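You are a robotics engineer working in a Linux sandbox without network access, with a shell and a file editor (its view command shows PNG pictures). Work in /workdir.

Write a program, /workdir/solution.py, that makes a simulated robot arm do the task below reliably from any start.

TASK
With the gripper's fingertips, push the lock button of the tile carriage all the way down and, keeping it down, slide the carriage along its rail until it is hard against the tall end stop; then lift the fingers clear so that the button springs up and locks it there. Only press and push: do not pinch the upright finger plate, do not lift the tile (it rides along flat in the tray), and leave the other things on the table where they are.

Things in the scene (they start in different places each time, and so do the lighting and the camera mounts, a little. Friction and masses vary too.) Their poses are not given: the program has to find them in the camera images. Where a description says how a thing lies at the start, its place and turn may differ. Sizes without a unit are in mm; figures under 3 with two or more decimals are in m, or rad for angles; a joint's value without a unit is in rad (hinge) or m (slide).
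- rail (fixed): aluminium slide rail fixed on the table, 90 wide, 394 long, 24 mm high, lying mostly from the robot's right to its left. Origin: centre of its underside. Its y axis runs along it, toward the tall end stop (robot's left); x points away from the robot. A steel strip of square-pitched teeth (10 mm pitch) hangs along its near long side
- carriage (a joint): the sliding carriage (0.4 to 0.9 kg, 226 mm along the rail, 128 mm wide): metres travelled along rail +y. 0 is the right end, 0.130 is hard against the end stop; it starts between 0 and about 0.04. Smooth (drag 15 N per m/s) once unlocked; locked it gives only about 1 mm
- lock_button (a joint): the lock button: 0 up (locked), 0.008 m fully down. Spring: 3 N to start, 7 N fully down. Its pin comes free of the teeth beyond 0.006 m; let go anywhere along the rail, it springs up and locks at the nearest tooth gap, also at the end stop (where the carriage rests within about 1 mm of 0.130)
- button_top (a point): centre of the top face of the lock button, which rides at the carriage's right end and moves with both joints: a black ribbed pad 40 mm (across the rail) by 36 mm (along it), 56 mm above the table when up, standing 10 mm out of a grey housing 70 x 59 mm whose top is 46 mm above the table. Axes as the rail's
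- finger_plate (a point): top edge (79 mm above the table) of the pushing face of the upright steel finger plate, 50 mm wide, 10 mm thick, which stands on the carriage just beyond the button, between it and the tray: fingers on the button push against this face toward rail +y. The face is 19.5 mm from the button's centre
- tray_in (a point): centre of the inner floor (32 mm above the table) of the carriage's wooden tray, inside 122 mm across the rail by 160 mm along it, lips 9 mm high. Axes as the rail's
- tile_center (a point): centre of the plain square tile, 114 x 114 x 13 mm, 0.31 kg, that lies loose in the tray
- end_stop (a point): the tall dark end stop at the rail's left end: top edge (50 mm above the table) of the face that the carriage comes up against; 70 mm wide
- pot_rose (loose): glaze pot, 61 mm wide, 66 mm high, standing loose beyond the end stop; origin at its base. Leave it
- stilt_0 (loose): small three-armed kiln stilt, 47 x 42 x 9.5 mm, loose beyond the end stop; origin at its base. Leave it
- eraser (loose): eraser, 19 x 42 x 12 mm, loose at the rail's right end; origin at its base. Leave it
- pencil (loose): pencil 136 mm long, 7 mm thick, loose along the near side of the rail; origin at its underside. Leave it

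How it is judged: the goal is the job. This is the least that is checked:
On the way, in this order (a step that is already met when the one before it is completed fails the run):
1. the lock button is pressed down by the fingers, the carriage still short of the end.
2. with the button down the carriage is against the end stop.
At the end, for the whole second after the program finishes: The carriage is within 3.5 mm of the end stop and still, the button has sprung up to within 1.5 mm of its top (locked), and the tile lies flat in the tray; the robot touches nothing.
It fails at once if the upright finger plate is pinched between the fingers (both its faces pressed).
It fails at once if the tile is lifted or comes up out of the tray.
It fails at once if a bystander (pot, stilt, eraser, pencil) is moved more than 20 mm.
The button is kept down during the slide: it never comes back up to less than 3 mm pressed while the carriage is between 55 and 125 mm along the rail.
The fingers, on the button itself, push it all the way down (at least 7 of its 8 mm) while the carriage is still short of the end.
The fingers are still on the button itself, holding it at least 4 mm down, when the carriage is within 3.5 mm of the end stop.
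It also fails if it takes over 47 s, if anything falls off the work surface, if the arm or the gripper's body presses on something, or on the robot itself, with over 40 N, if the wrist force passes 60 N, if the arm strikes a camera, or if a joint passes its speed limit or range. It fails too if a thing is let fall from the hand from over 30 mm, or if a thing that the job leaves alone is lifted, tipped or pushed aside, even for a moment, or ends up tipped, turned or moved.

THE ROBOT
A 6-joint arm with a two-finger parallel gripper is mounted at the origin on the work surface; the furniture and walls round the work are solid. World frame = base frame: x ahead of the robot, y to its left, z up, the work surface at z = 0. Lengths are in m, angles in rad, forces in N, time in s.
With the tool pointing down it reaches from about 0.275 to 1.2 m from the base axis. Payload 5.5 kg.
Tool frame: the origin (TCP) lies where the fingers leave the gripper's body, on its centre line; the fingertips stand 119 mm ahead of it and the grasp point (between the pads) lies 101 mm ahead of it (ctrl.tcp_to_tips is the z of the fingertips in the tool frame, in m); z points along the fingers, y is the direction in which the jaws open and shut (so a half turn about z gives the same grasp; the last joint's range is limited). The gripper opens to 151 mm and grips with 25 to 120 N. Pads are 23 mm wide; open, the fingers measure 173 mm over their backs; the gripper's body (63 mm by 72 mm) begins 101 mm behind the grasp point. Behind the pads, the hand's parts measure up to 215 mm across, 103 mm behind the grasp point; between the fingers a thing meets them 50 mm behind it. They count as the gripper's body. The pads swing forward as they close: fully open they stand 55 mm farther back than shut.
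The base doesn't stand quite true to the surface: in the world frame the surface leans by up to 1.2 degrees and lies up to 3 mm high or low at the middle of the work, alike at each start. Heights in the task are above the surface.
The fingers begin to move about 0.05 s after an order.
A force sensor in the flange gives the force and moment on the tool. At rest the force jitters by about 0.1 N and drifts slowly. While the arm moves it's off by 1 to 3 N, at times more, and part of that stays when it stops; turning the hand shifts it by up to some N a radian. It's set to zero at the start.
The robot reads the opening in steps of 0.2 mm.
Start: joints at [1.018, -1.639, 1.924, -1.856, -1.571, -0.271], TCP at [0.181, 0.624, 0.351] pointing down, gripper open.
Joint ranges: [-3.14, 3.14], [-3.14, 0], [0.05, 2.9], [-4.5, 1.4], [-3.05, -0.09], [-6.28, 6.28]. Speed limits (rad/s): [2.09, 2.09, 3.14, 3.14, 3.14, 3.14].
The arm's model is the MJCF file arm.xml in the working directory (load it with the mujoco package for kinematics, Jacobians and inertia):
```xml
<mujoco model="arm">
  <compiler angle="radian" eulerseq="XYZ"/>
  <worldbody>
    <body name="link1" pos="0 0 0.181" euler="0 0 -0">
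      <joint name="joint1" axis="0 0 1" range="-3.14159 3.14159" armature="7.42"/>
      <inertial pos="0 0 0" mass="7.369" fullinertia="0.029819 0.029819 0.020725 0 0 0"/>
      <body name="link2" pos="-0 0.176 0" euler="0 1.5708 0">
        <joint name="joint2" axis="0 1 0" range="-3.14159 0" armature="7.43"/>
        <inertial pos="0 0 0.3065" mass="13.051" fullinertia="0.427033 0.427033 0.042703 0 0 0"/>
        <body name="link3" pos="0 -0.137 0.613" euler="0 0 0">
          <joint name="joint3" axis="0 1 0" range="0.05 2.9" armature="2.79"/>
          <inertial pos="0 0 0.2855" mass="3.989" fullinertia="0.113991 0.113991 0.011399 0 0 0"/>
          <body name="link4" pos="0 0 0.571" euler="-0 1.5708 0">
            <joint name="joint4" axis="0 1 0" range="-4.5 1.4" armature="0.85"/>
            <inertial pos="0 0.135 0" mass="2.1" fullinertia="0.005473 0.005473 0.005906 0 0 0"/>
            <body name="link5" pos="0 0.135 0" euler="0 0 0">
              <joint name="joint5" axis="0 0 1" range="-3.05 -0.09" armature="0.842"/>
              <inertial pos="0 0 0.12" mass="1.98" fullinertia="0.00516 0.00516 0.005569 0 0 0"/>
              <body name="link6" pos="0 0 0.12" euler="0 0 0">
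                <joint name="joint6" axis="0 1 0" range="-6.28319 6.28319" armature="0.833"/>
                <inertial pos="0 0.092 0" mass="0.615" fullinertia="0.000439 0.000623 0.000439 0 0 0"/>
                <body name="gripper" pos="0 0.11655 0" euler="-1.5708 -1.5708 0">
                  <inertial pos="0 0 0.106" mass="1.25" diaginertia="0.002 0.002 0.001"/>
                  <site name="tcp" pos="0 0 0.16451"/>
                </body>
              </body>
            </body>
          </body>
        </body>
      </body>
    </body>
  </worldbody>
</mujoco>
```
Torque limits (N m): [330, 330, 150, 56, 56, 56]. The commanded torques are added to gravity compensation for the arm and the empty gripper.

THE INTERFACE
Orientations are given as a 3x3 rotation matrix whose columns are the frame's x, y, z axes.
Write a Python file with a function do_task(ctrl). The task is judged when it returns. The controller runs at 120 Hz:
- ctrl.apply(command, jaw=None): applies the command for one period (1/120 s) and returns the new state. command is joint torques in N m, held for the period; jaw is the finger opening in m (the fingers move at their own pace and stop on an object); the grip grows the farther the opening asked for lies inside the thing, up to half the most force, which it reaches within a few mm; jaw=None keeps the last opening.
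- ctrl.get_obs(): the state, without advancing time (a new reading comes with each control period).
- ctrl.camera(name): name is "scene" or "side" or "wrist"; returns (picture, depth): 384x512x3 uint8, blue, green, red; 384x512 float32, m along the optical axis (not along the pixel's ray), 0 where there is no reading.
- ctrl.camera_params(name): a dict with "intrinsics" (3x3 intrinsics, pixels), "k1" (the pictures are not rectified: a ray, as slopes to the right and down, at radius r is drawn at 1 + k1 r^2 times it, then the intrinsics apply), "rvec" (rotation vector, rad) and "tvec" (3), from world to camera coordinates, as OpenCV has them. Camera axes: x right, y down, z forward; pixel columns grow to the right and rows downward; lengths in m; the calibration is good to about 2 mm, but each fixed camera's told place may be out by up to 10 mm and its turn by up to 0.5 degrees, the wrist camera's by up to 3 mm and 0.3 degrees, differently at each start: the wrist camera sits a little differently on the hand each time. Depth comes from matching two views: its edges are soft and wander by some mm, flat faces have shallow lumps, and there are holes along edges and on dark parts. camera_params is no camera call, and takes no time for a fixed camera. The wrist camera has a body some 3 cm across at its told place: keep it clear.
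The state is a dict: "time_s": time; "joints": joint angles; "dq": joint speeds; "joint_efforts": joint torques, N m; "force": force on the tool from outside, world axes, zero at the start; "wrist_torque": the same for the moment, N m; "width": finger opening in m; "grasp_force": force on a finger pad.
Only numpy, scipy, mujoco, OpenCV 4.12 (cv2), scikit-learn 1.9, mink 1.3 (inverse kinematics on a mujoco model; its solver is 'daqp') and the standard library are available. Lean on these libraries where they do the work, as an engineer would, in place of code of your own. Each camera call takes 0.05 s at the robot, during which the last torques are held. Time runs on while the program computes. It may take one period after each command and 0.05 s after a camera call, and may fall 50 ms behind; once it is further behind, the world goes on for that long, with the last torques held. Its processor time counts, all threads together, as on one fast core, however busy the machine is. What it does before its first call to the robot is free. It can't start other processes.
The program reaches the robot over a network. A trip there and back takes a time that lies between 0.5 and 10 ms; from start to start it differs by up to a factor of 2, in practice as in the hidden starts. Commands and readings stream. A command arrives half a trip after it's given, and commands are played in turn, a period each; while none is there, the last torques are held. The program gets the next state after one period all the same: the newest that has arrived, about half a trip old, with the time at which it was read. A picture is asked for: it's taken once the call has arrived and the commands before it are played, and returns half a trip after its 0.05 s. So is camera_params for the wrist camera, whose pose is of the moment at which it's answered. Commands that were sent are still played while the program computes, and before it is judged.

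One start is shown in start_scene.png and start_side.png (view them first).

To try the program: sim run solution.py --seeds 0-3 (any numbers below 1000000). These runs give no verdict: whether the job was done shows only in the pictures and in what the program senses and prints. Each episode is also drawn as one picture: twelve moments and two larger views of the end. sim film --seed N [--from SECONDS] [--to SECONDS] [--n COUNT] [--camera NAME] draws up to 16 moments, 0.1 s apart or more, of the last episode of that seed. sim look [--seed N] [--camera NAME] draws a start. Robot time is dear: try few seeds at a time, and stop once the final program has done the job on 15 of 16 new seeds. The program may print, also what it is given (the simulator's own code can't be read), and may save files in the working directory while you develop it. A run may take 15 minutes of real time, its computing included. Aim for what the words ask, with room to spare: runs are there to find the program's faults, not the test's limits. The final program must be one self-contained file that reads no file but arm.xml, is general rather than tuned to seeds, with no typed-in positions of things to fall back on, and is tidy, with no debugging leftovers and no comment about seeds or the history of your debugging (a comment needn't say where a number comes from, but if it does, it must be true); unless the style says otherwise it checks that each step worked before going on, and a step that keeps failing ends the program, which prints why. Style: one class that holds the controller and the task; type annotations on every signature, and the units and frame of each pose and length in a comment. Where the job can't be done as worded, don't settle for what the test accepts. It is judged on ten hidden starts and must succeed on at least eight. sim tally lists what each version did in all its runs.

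View /workdir/start_scene.png

View /workdir/start_side.png

```bash
cd /workdir; ls -la; sim --help; nproc; python -V; cat arm.xml | head -5
```

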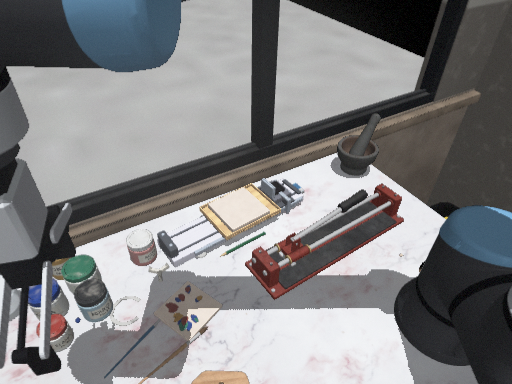

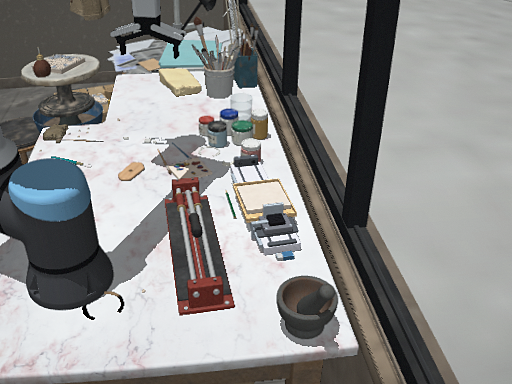

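```text
total 628
drwxr-xr-x  3 agent agent   4096 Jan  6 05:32 .
drwxr-xr-x 23 root  root    4096 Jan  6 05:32 ..
-rw-r--r--  1 agent agent   1917 Jan  1  1970 arm.xml
drwxr-xr-x  2 agent agent   4096 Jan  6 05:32 pics
-rw-r--r--  1 agent agent 311366 Jan  1  1970 start_scene.png
-rw-r--r--  1 agent agent 308871 Jan  1  1970 start_side.png
usage: sim [-h] {run,look,film,tally} ...

positional arguments:
  {run,look,film,tally}

options:
  -h, --help            show this help message and exit
4
Python 3.13.15
<mujoco model="arm">
  <compiler angle="radian" eulerseq="XYZ"/>
  <worldbody>
    <body name="link1" pos="0 0 0.181" euler="0 0 -0">
      <joint name="joint1" axis="0 0 1" range="-3.14159 3.14159" armature="7.42"/>
```

```bash
cd /workdir; for c in run look film tally; do sim $c --help; done; ls pics; sim look --seed 1 --camera wrist; sim look --seed 1; sim look --seed 2
```

```text
usage: sim run [-h] [--seeds SEEDS] [--film] program

positional arguments:
  program

options:
  -h, --help     show this help message and exit
  --seeds SEEDS
  --film
usage: sim look [-h] [--seed SEED] [--camera CAMERA]

options:
  -h, --help       show this help message and exit
  --seed SEED
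  --camera CAMERA
usage: sim film [-h] [--seed SEED] [--from START] [--to STOP] [--n N]
                [--camera CAMERA]

options:
  -h, --help       show this help message and exit
  --seed SEED
  --from START
  --to STOP
  --n N
  --camera CAMERA
usage: sim tally [-h] [program]

positional arguments:
  program

options:
  -h, --help  show this help message and exit
picture: /workdir/pics/look_1.png
picture: /workdir/pics/look_2.png
picture: /workdir/pics/look_3.png
```

View /workdir/pics/look_1.png

View /workdir/pics/look_2.png

View /workdir/pics/look_3.png

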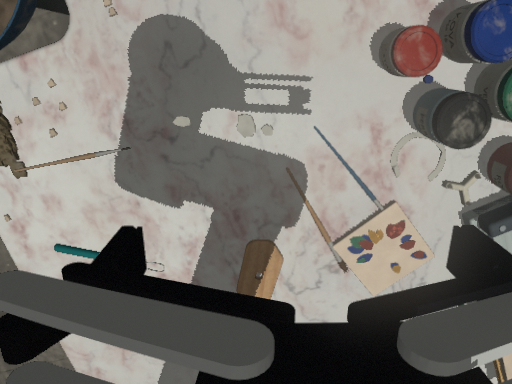

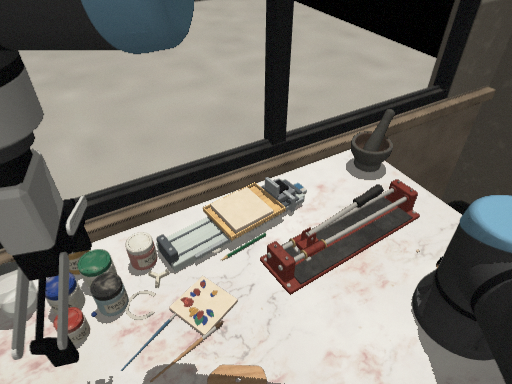

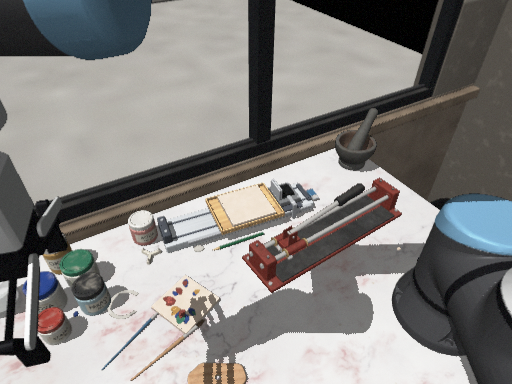

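```bash
cd /workdir; mkdir -p dev; cat > dev/grab.py <<'E'
import numpy as np, pickle, time
def do_task(ctrl):
    o=ctrl.get_obs(); print(o, ctrl.tcp_to_tips, [a for a in dir(ctrl) if not a.startswith('_')])
    d={'obs':o}
    for n in ['scene','side','wrist']:
        d[n]=(ctrl.camera(n),ctrl.camera_params(n)); print(n,d[n][1])
    q0=np.array(o['joints'])
    for i in range(240):
        o=ctrl.apply(300*(q0-o['joints'])*np.array([3,3,1.5,.4,.4,.4])-30*np.array(o['dq'])*np.array([3,3,1.5,.4,.4,.4]),jaw=0.0)
        if i%15==0: print(o['time_s'],o['width'],o['grasp_force'],np.round(o['force'],2),np.round(o['joints']-q0,4))
    d['wrist2']=(ctrl.camera('wrist'),ctrl.camera_params('wrist')); d['obs2']=o
    pickle.dump(d,open('/workdir/dev/grab_%d.pkl'%int(time.time()),'wb'))
E
sim run dev/grab.py --seeds 0; ls dev pics
```

```text
seed 0: ran (3.53 s)
  peaks (forces smoothed over 0.04 s; joint_speed as a share of its limit): {'wrist_N': 0.51, 'joint_speed': 0.0}
  printed:
    {'time_s': 0.0, 'joints': array([ 1.01799352, -1.63832821,  1.92515783, -1.85599192, -1.57080106,
           -0.27100648]), 'dq': array([ 9.60772592e-04, -5.56945591e-04, -1.94417013e-03, -8.05779388e-04,
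           -1.60154028e-03, -6.28581151e-05]), 'joint_efforts': array([ 4.47953832e-01, -4.09937325e+01, -4.70736107e+01, -4.51142155e+00,
            1.52873722e-02,  4.01905931e-03]), 'force': array([0., 0., 0.]), 'wrist_torque': array([-6.59189132e-05, -9.27500168e-04,  5.61054497e-04]), 'grasp_force': 0.0, 'width': 0.15076599999999998} 0.1187 ['Unreachable', 'apply', 'camera', 'camera_params', 'get_obs', 'tcp_to_tips']
    scene {'intrinsics': array([[378.12490963,   0.        , 254.51104774],
           [  0.        , 378.12490963, 195.74351391],
           [  0.        ,   0.        ,   1.        ]]), 'k1': -0.002897623135945559, 'rvec': array([ 1.19875134, -2.22812367,  0.99187303]), 'tvec': array([0.38138568, 0.20815721, 0.76770181])}
    side {'intrinsics': array([[529.35663632,   0.        , 259.73641697],
           [  0.        , 529.35663632, 196.63867491],
           [  0.        ,   0.        ,   1.        ]]), 'k1': -0.1523697808620028, 'rvec': array([ 2.1324745 , -0.17680901,  0.07561018]), 'tvec': array([-0.39071765,  0.20625101,  1.13261864])}
    wrist {'intrinsics': array([[381.04371414,   0.        , 258.33711087],
           [  0.        , 381.04371414, 189.06736333],
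           [  0.        ,   0.        ,   1.        ]]), 'k1': -0.06269454024319453, 'rvec': array([-2.79703213,  0.397008  ,  0.06358162]), 'tvec': array([0.02169458, 0.55426098, 0.66173054])}
    0.175 0.15076599999999998 0.0 [0.04 0.17 0.05] [-0.  0. -0. -0.  0.  0.]
    0.3 0.143646 0.0 [-0.16 -0.05 -0.09] [ 0.     -0.     -0.0001 -0.      0.     -0.    ]
    0.425 0.126914 0.0 [-0.16 -0.16  0.01] [-0.     -0.0001 -0.0001 -0.0001 -0.     -0.    ]
    0.55 0.10484199999999999 0.0 [-0.13 -0.45 -0.24] [-0. -0. -0. -0.  0. -0.]
    0.675 0.080634 0.0 [-0.09  0.03 -0.04] [ 0.  0.  0.  0. -0. -0.]
    0.8 0.06052 0.0 [-0.27  0.08  0.19] [ 0.      0.      0.0001  0.     -0.     -0.    ]
    0.925 0.040583999999999995 0.0 [ 0.01 -0.01 -0.34] [ 0.      0.      0.0001  0.     -0.     -0.    ]
    1.05 0.02047 0.0 [-0.15 -0.34 -0.28] [-0.  0.  0.  0.  0. -0.]
    1.175 0.001068 0.0 [ 0.1  -0.5  -0.29] [-0. -0.  0. -0. -0. -0.]
    1.3 0.0 0.0 [ 0.16 -0.25 -0.04] [ 0. -0.  0.  0.  0.  0.]
    1.425 0.0 0.0 [ 0.07  0.2  -0.16] [ 0. -0.  0.  0.  0.  0.]
    1.55 0.0 0.0 [ 0.18 -0.26 -0.12] [ 0.  0. -0. -0.  0.  0.]
    1.675 0.0 0.0 [-0.05 -0.11  0.09] [ 0.  0. -0. -0. -0.  0.]
    1.8 0.0 0.0 [ 0.26 -0.07 -0.07] [ 0.  0. -0.  0. -0.  0.]
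    1.925 0.0 0.0 [ 0.57  0.06 -0.23] [ 0.  0. -0.  0. -0. -0.]
    2.05 0.0 0.0 [ 0.11 -0.29 -0.37] [ 0. -0.  0.  0.  0. -0.]
seed 0 drawn, picture: /workdir/pics/film_1_0.png
1 run
dev:
grab.py
grab_1799213598.pkl

pics:
film_1_0.png
look_1.png
look_2.png
look_3.png
```

```bash
cd /workdir; cat > dev/viz.py <<'E'
import numpy as np, cv2, pickle, glob
def cloud(img_depth,p):
    img,dep=img_depth
    K=p['intrinsics'];R=cv2.Rodrigues(np.array(p['rvec'],float))[0];t=np.array(p['tvec'])
    v,u=np.mgrid[:dep.shape[0],:dep.shape[1]]
    d=np.stack([(u-K[0,2])/K[0,0],(v-K[1,2])/K[1,1]],-1); r=d.copy()
    for _ in range(8): r=d/(1+p['k1']*(r**2).sum(-1,keepdims=True))
    P=np.concatenate([r,np.ones_like(r[...,:1])],-1)*dep[...,None]
    return (P-t)@R, dep>0, -t@R
def top(P,ok,img,x0,x1,y0,y1,res,z0,z1):
    H=int((x1-x0)/res);W=int((y1-y0)/res)
    c=np.zeros((H,W,3),np.uint8);h=np.zeros((H,W,3),np.uint8)
    p=P[ok];col=img[ok];o=np.argsort(p[:,2]);p=p[o];col=col[o]
    m=p[:,2]<z1+.3;p=p[m];col=col[m]
    i=((x1-p[:,0])/res).astype(int);j=((y1-p[:,1])/res).astype(int)
    hc=cv2.applyColorMap(np.clip((p[:,2]-z0)/(z1-z0)*255,0,255).astype(np.uint8)[:,None],cv2.COLORMAP_TURBO)[:,0]
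    for a in (0,1):
      for b in (0,1):
        m=(i+a>=0)&(i+a<H)&(j+b>=0)&(j+b<W)
        c[i[m]+a,j[m]+b]=col[m];h[i[m]+a,j[m]+b]=hc[m]
    return np.hstack([c,h])
if __name__=='__main__':
    d=pickle.load(open(sorted(glob.glob('dev/grab_*.pkl'))[-1],'rb'))
    out=[]
    for n in ['scene','side']:
        P,ok,c=cloud(*d[n]);print(n,c)
        out.append(top(P,ok,d[n][0][0],.1,.9,-.45,.55,.0014,-.01,.12))
    cv2.imwrite('dev/top.png',np.vstack(out))
    print(cloud(*d['wrist'])[2])
    cv2.imwrite('dev/w.png',np.hstack([d['wrist'][0][0],d['wrist2'][0][0]]))
    import mujoco
    m=mujoco.MjModel.from_xml_path('arm.xml');da=mujoco.MjData(m);da.qpos[:]=d['obs']['joints'];mujoco.mj_forward(m,da)
    Rt=da.site_xmat[0].reshape(3,3);pt=da.site_xpos[0];print(Rt,pt)
    Rc=cv2.Rodrigues(d['wrist'][1]['rvec'])[0].T
    print('cam in tool',Rt.T@(cloud(*d['wrist'])[2]-pt),Rt.T@Rc)
E
python dev/viz.py
```

View /workdir/dev/top.png

View /workdir/dev/w.png

View /workdir/pics/film_1_0.png

```text
scene [-0.17678595  0.5429792   0.67236214]
side [ 0.26578785 -0.89631774  0.77717184]
[0.18325585 0.71089985 0.4545348 ]
[[ 2.78077360e-01  9.60558302e-01 -8.54287383e-04]
 [ 9.60557378e-01 -2.78078338e-01 -1.40040747e-03]
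 [-1.58273184e-03 -4.31170437e-04 -9.99998655e-01]] [0.18053419 0.62399286 0.34980107]
cam in tool [ 0.08407022 -0.0215978  -0.10485762] [[-1.71141614e-04 -9.50052694e-01 -3.12089488e-01]
 [ 9.99999790e-01 -3.57637485e-04  5.40335013e-04]
 [-6.24961635e-04 -3.12089330e-01  9.50052556e-01]]
```

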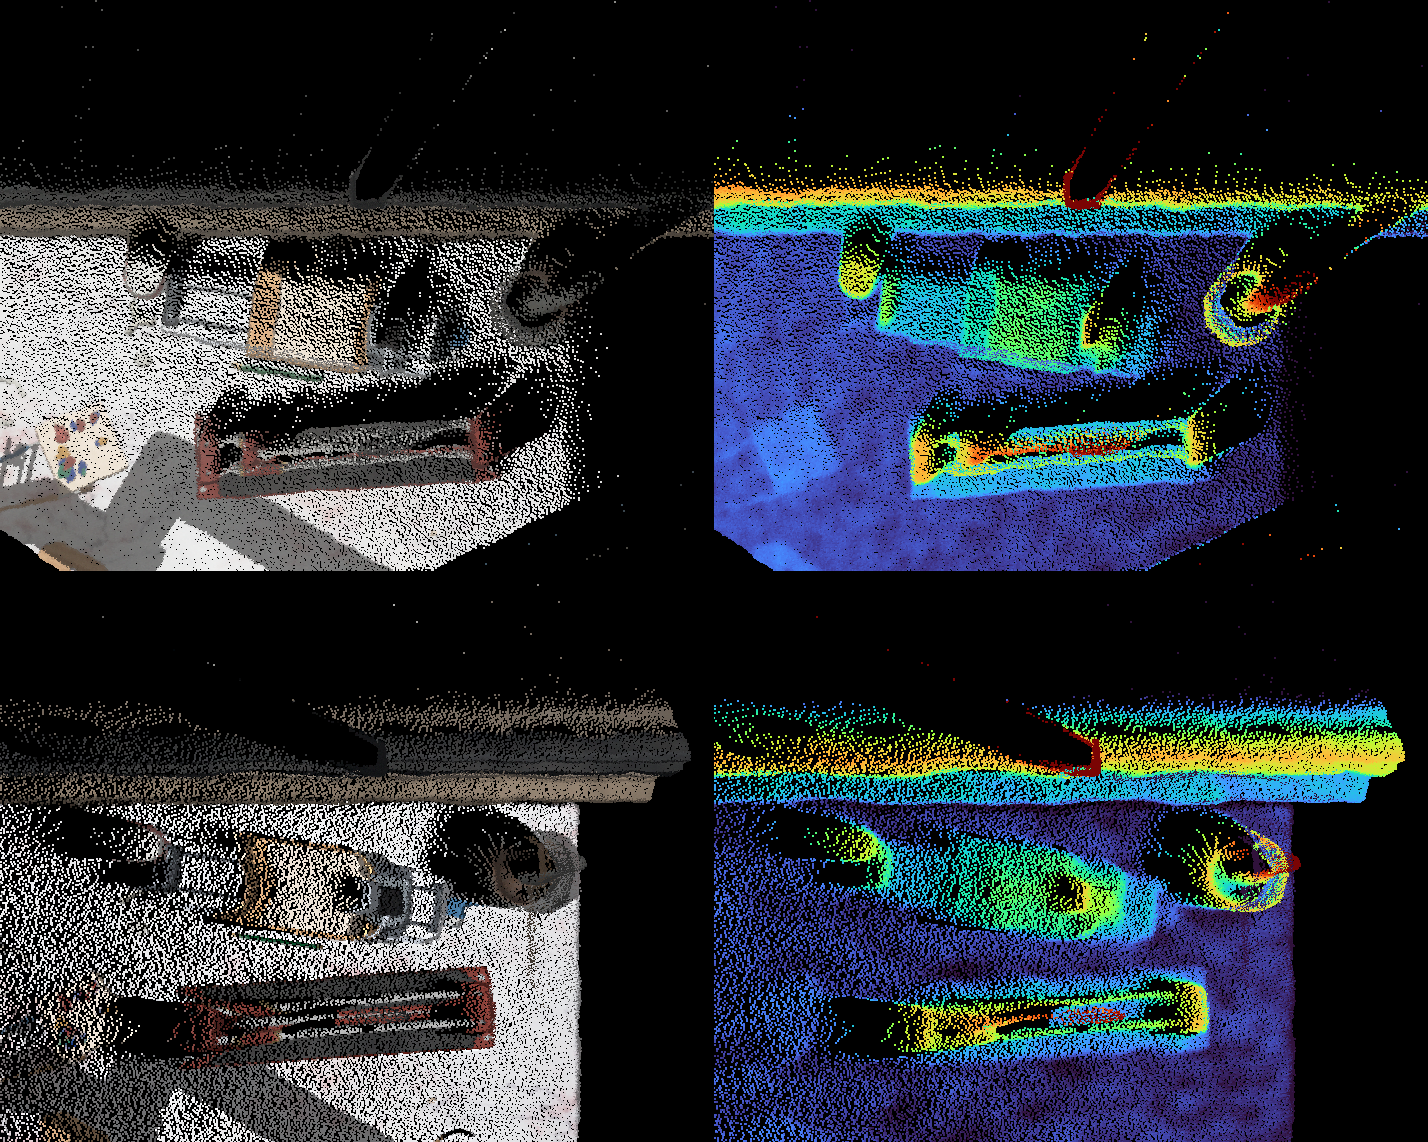

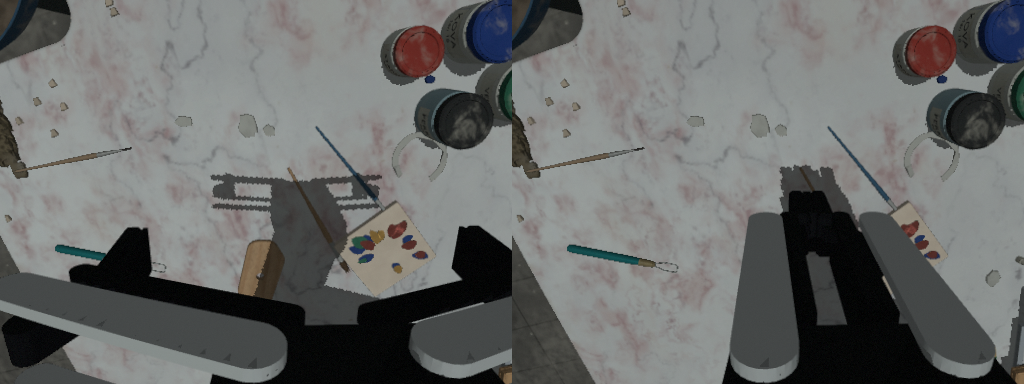

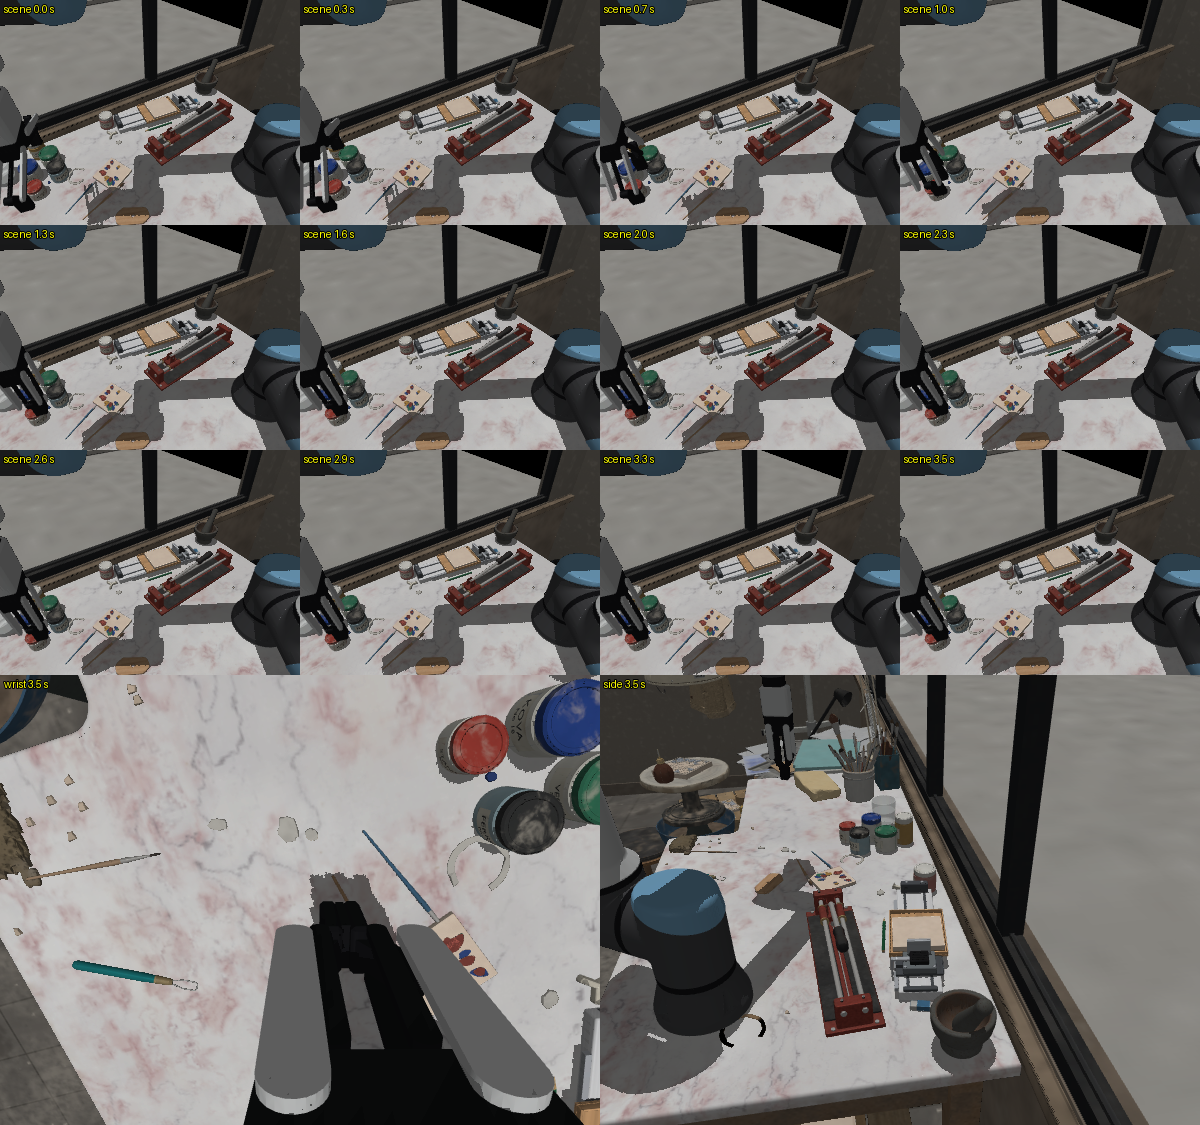

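```bash
cd /workdir; cat > dev/explore.py <<'E'
import numpy as np, pickle, time, mujoco, mink
from scipy.spatial.transform import Rotation as Rot
DT=1/120
class A:
    def __init__(s,ctrl):
        s.c=ctrl; s.m=mujoco.MjModel.from_xml_path('arm.xml'); s.d=mujoco.MjData(s.m)
        s.ik=mink.Configuration(s.m); s.task=mink.FrameTask('tcp','site',1.,1.)
        s.o=ctrl.get_obs(); s.ik.update(s.o['joints']); s.v=np.zeros(6); s.I=np.zeros(6); s.log=[]
        T=s.ik.get_transform_frame_to_world('tcp','site'); s.p=T.translation().copy(); s.R=T.rotation().as_matrix()
    def step(s,p,R):
        s.p,s.R=p,R
        s.task.set_target(mink.SE3.from_rotation_and_translation(mink.SO3.from_matrix(R),p))
        v=mink.solve_ik(s.ik,[s.task],DT,'daqp',damping=1e-9); qr=s.ik.q; s.ik.integrate_inplace(v,DT)
        a=(v-s.v)/DT; s.v=v
        q,dq=s.o['joints'],s.o['dq']; s.d.qpos[:]=q; mujoco.mj_forward(s.m,s.d)
        e=qr-q; s.I+=e*DT
        tau=np.zeros(6); mujoco.mj_mulM(s.m,s.d,tau,a+400*e+36*(v-dq)+1200*s.I)
        s.o=s.c.apply(tau,jaw=0.)
        s.log.append(np.r_[s.o['time_s'],qr,v,q,dq,tau,s.o['force'],a])
    def move(s,p,R,T):
        p0,R0=s.p,s.R; w=Rot.from_matrix(R@R0.T).as_rotvec(); n=int(T/DT)
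        for i in range(1,n+1):
            t=i/n; u=t**3*(10-15*t+6*t*t); s.step(p0+u*(np.array(p)-p0),Rot.from_rotvec(w*u).as_matrix()@R0)
        for i in range(60): s.step(s.p,s.R)
def down(y): return np.array([[np.cos(y),np.sin(y),0],[np.sin(y),-np.cos(y),0],[0,0,-1.]])
def do_task(ctrl):
    a=A(ctrl); d={}
    for n in ['scene','side']: d[n]=(ctrl.camera(n),ctrl.camera_params(n))
    for n,p,y,T in [('A',(.41,.11,.35),0,3),('B',(.44,.10,.35),-np.pi/2,2),('C',(.44,.03,.26),-np.pi/2,1.5)]:
        a.move(p,down(y),T); d[n]=(ctrl.camera('wrist'),ctrl.camera_params('wrist')); d[n+'o']=a.o
    a.move((.44,.16,.26),down(-np.pi/2),3)
    d['log']=np.array(a.log)
    pickle.dump(d,open('/workdir/dev/ex_%d.pkl'%int(time.time()),'wb'))
E
sim run dev/explore.py --seeds 1-2; ls dev
```

```text
seed 1: ran (13.08 s)
  peaks (forces smoothed over 0.04 s; joint_speed as a share of its limit): {'wrist_N': 0.74, 'joint_speed': 0.46}
seed 2: stopped at 2.42 s: the force at the wrist passed 60 N (2.42 s)
  peaks (forces smoothed over 0.04 s; joint_speed as a share of its limit): {'wrist_N': 60.83, 'joint_speed': 0.4}
seed 1 drawn, picture: /workdir/pics/film_3_1.png
seed 2 drawn, picture: /workdir/pics/film_3_2.png
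2 run
ex_1799213692.pkl
explore.py
grab.py
grab_1799213598.pkl
top.png
viz.py
w.png
```

View /workdir/pics/film_3_2.png

View /workdir/pics/film_3_1.png

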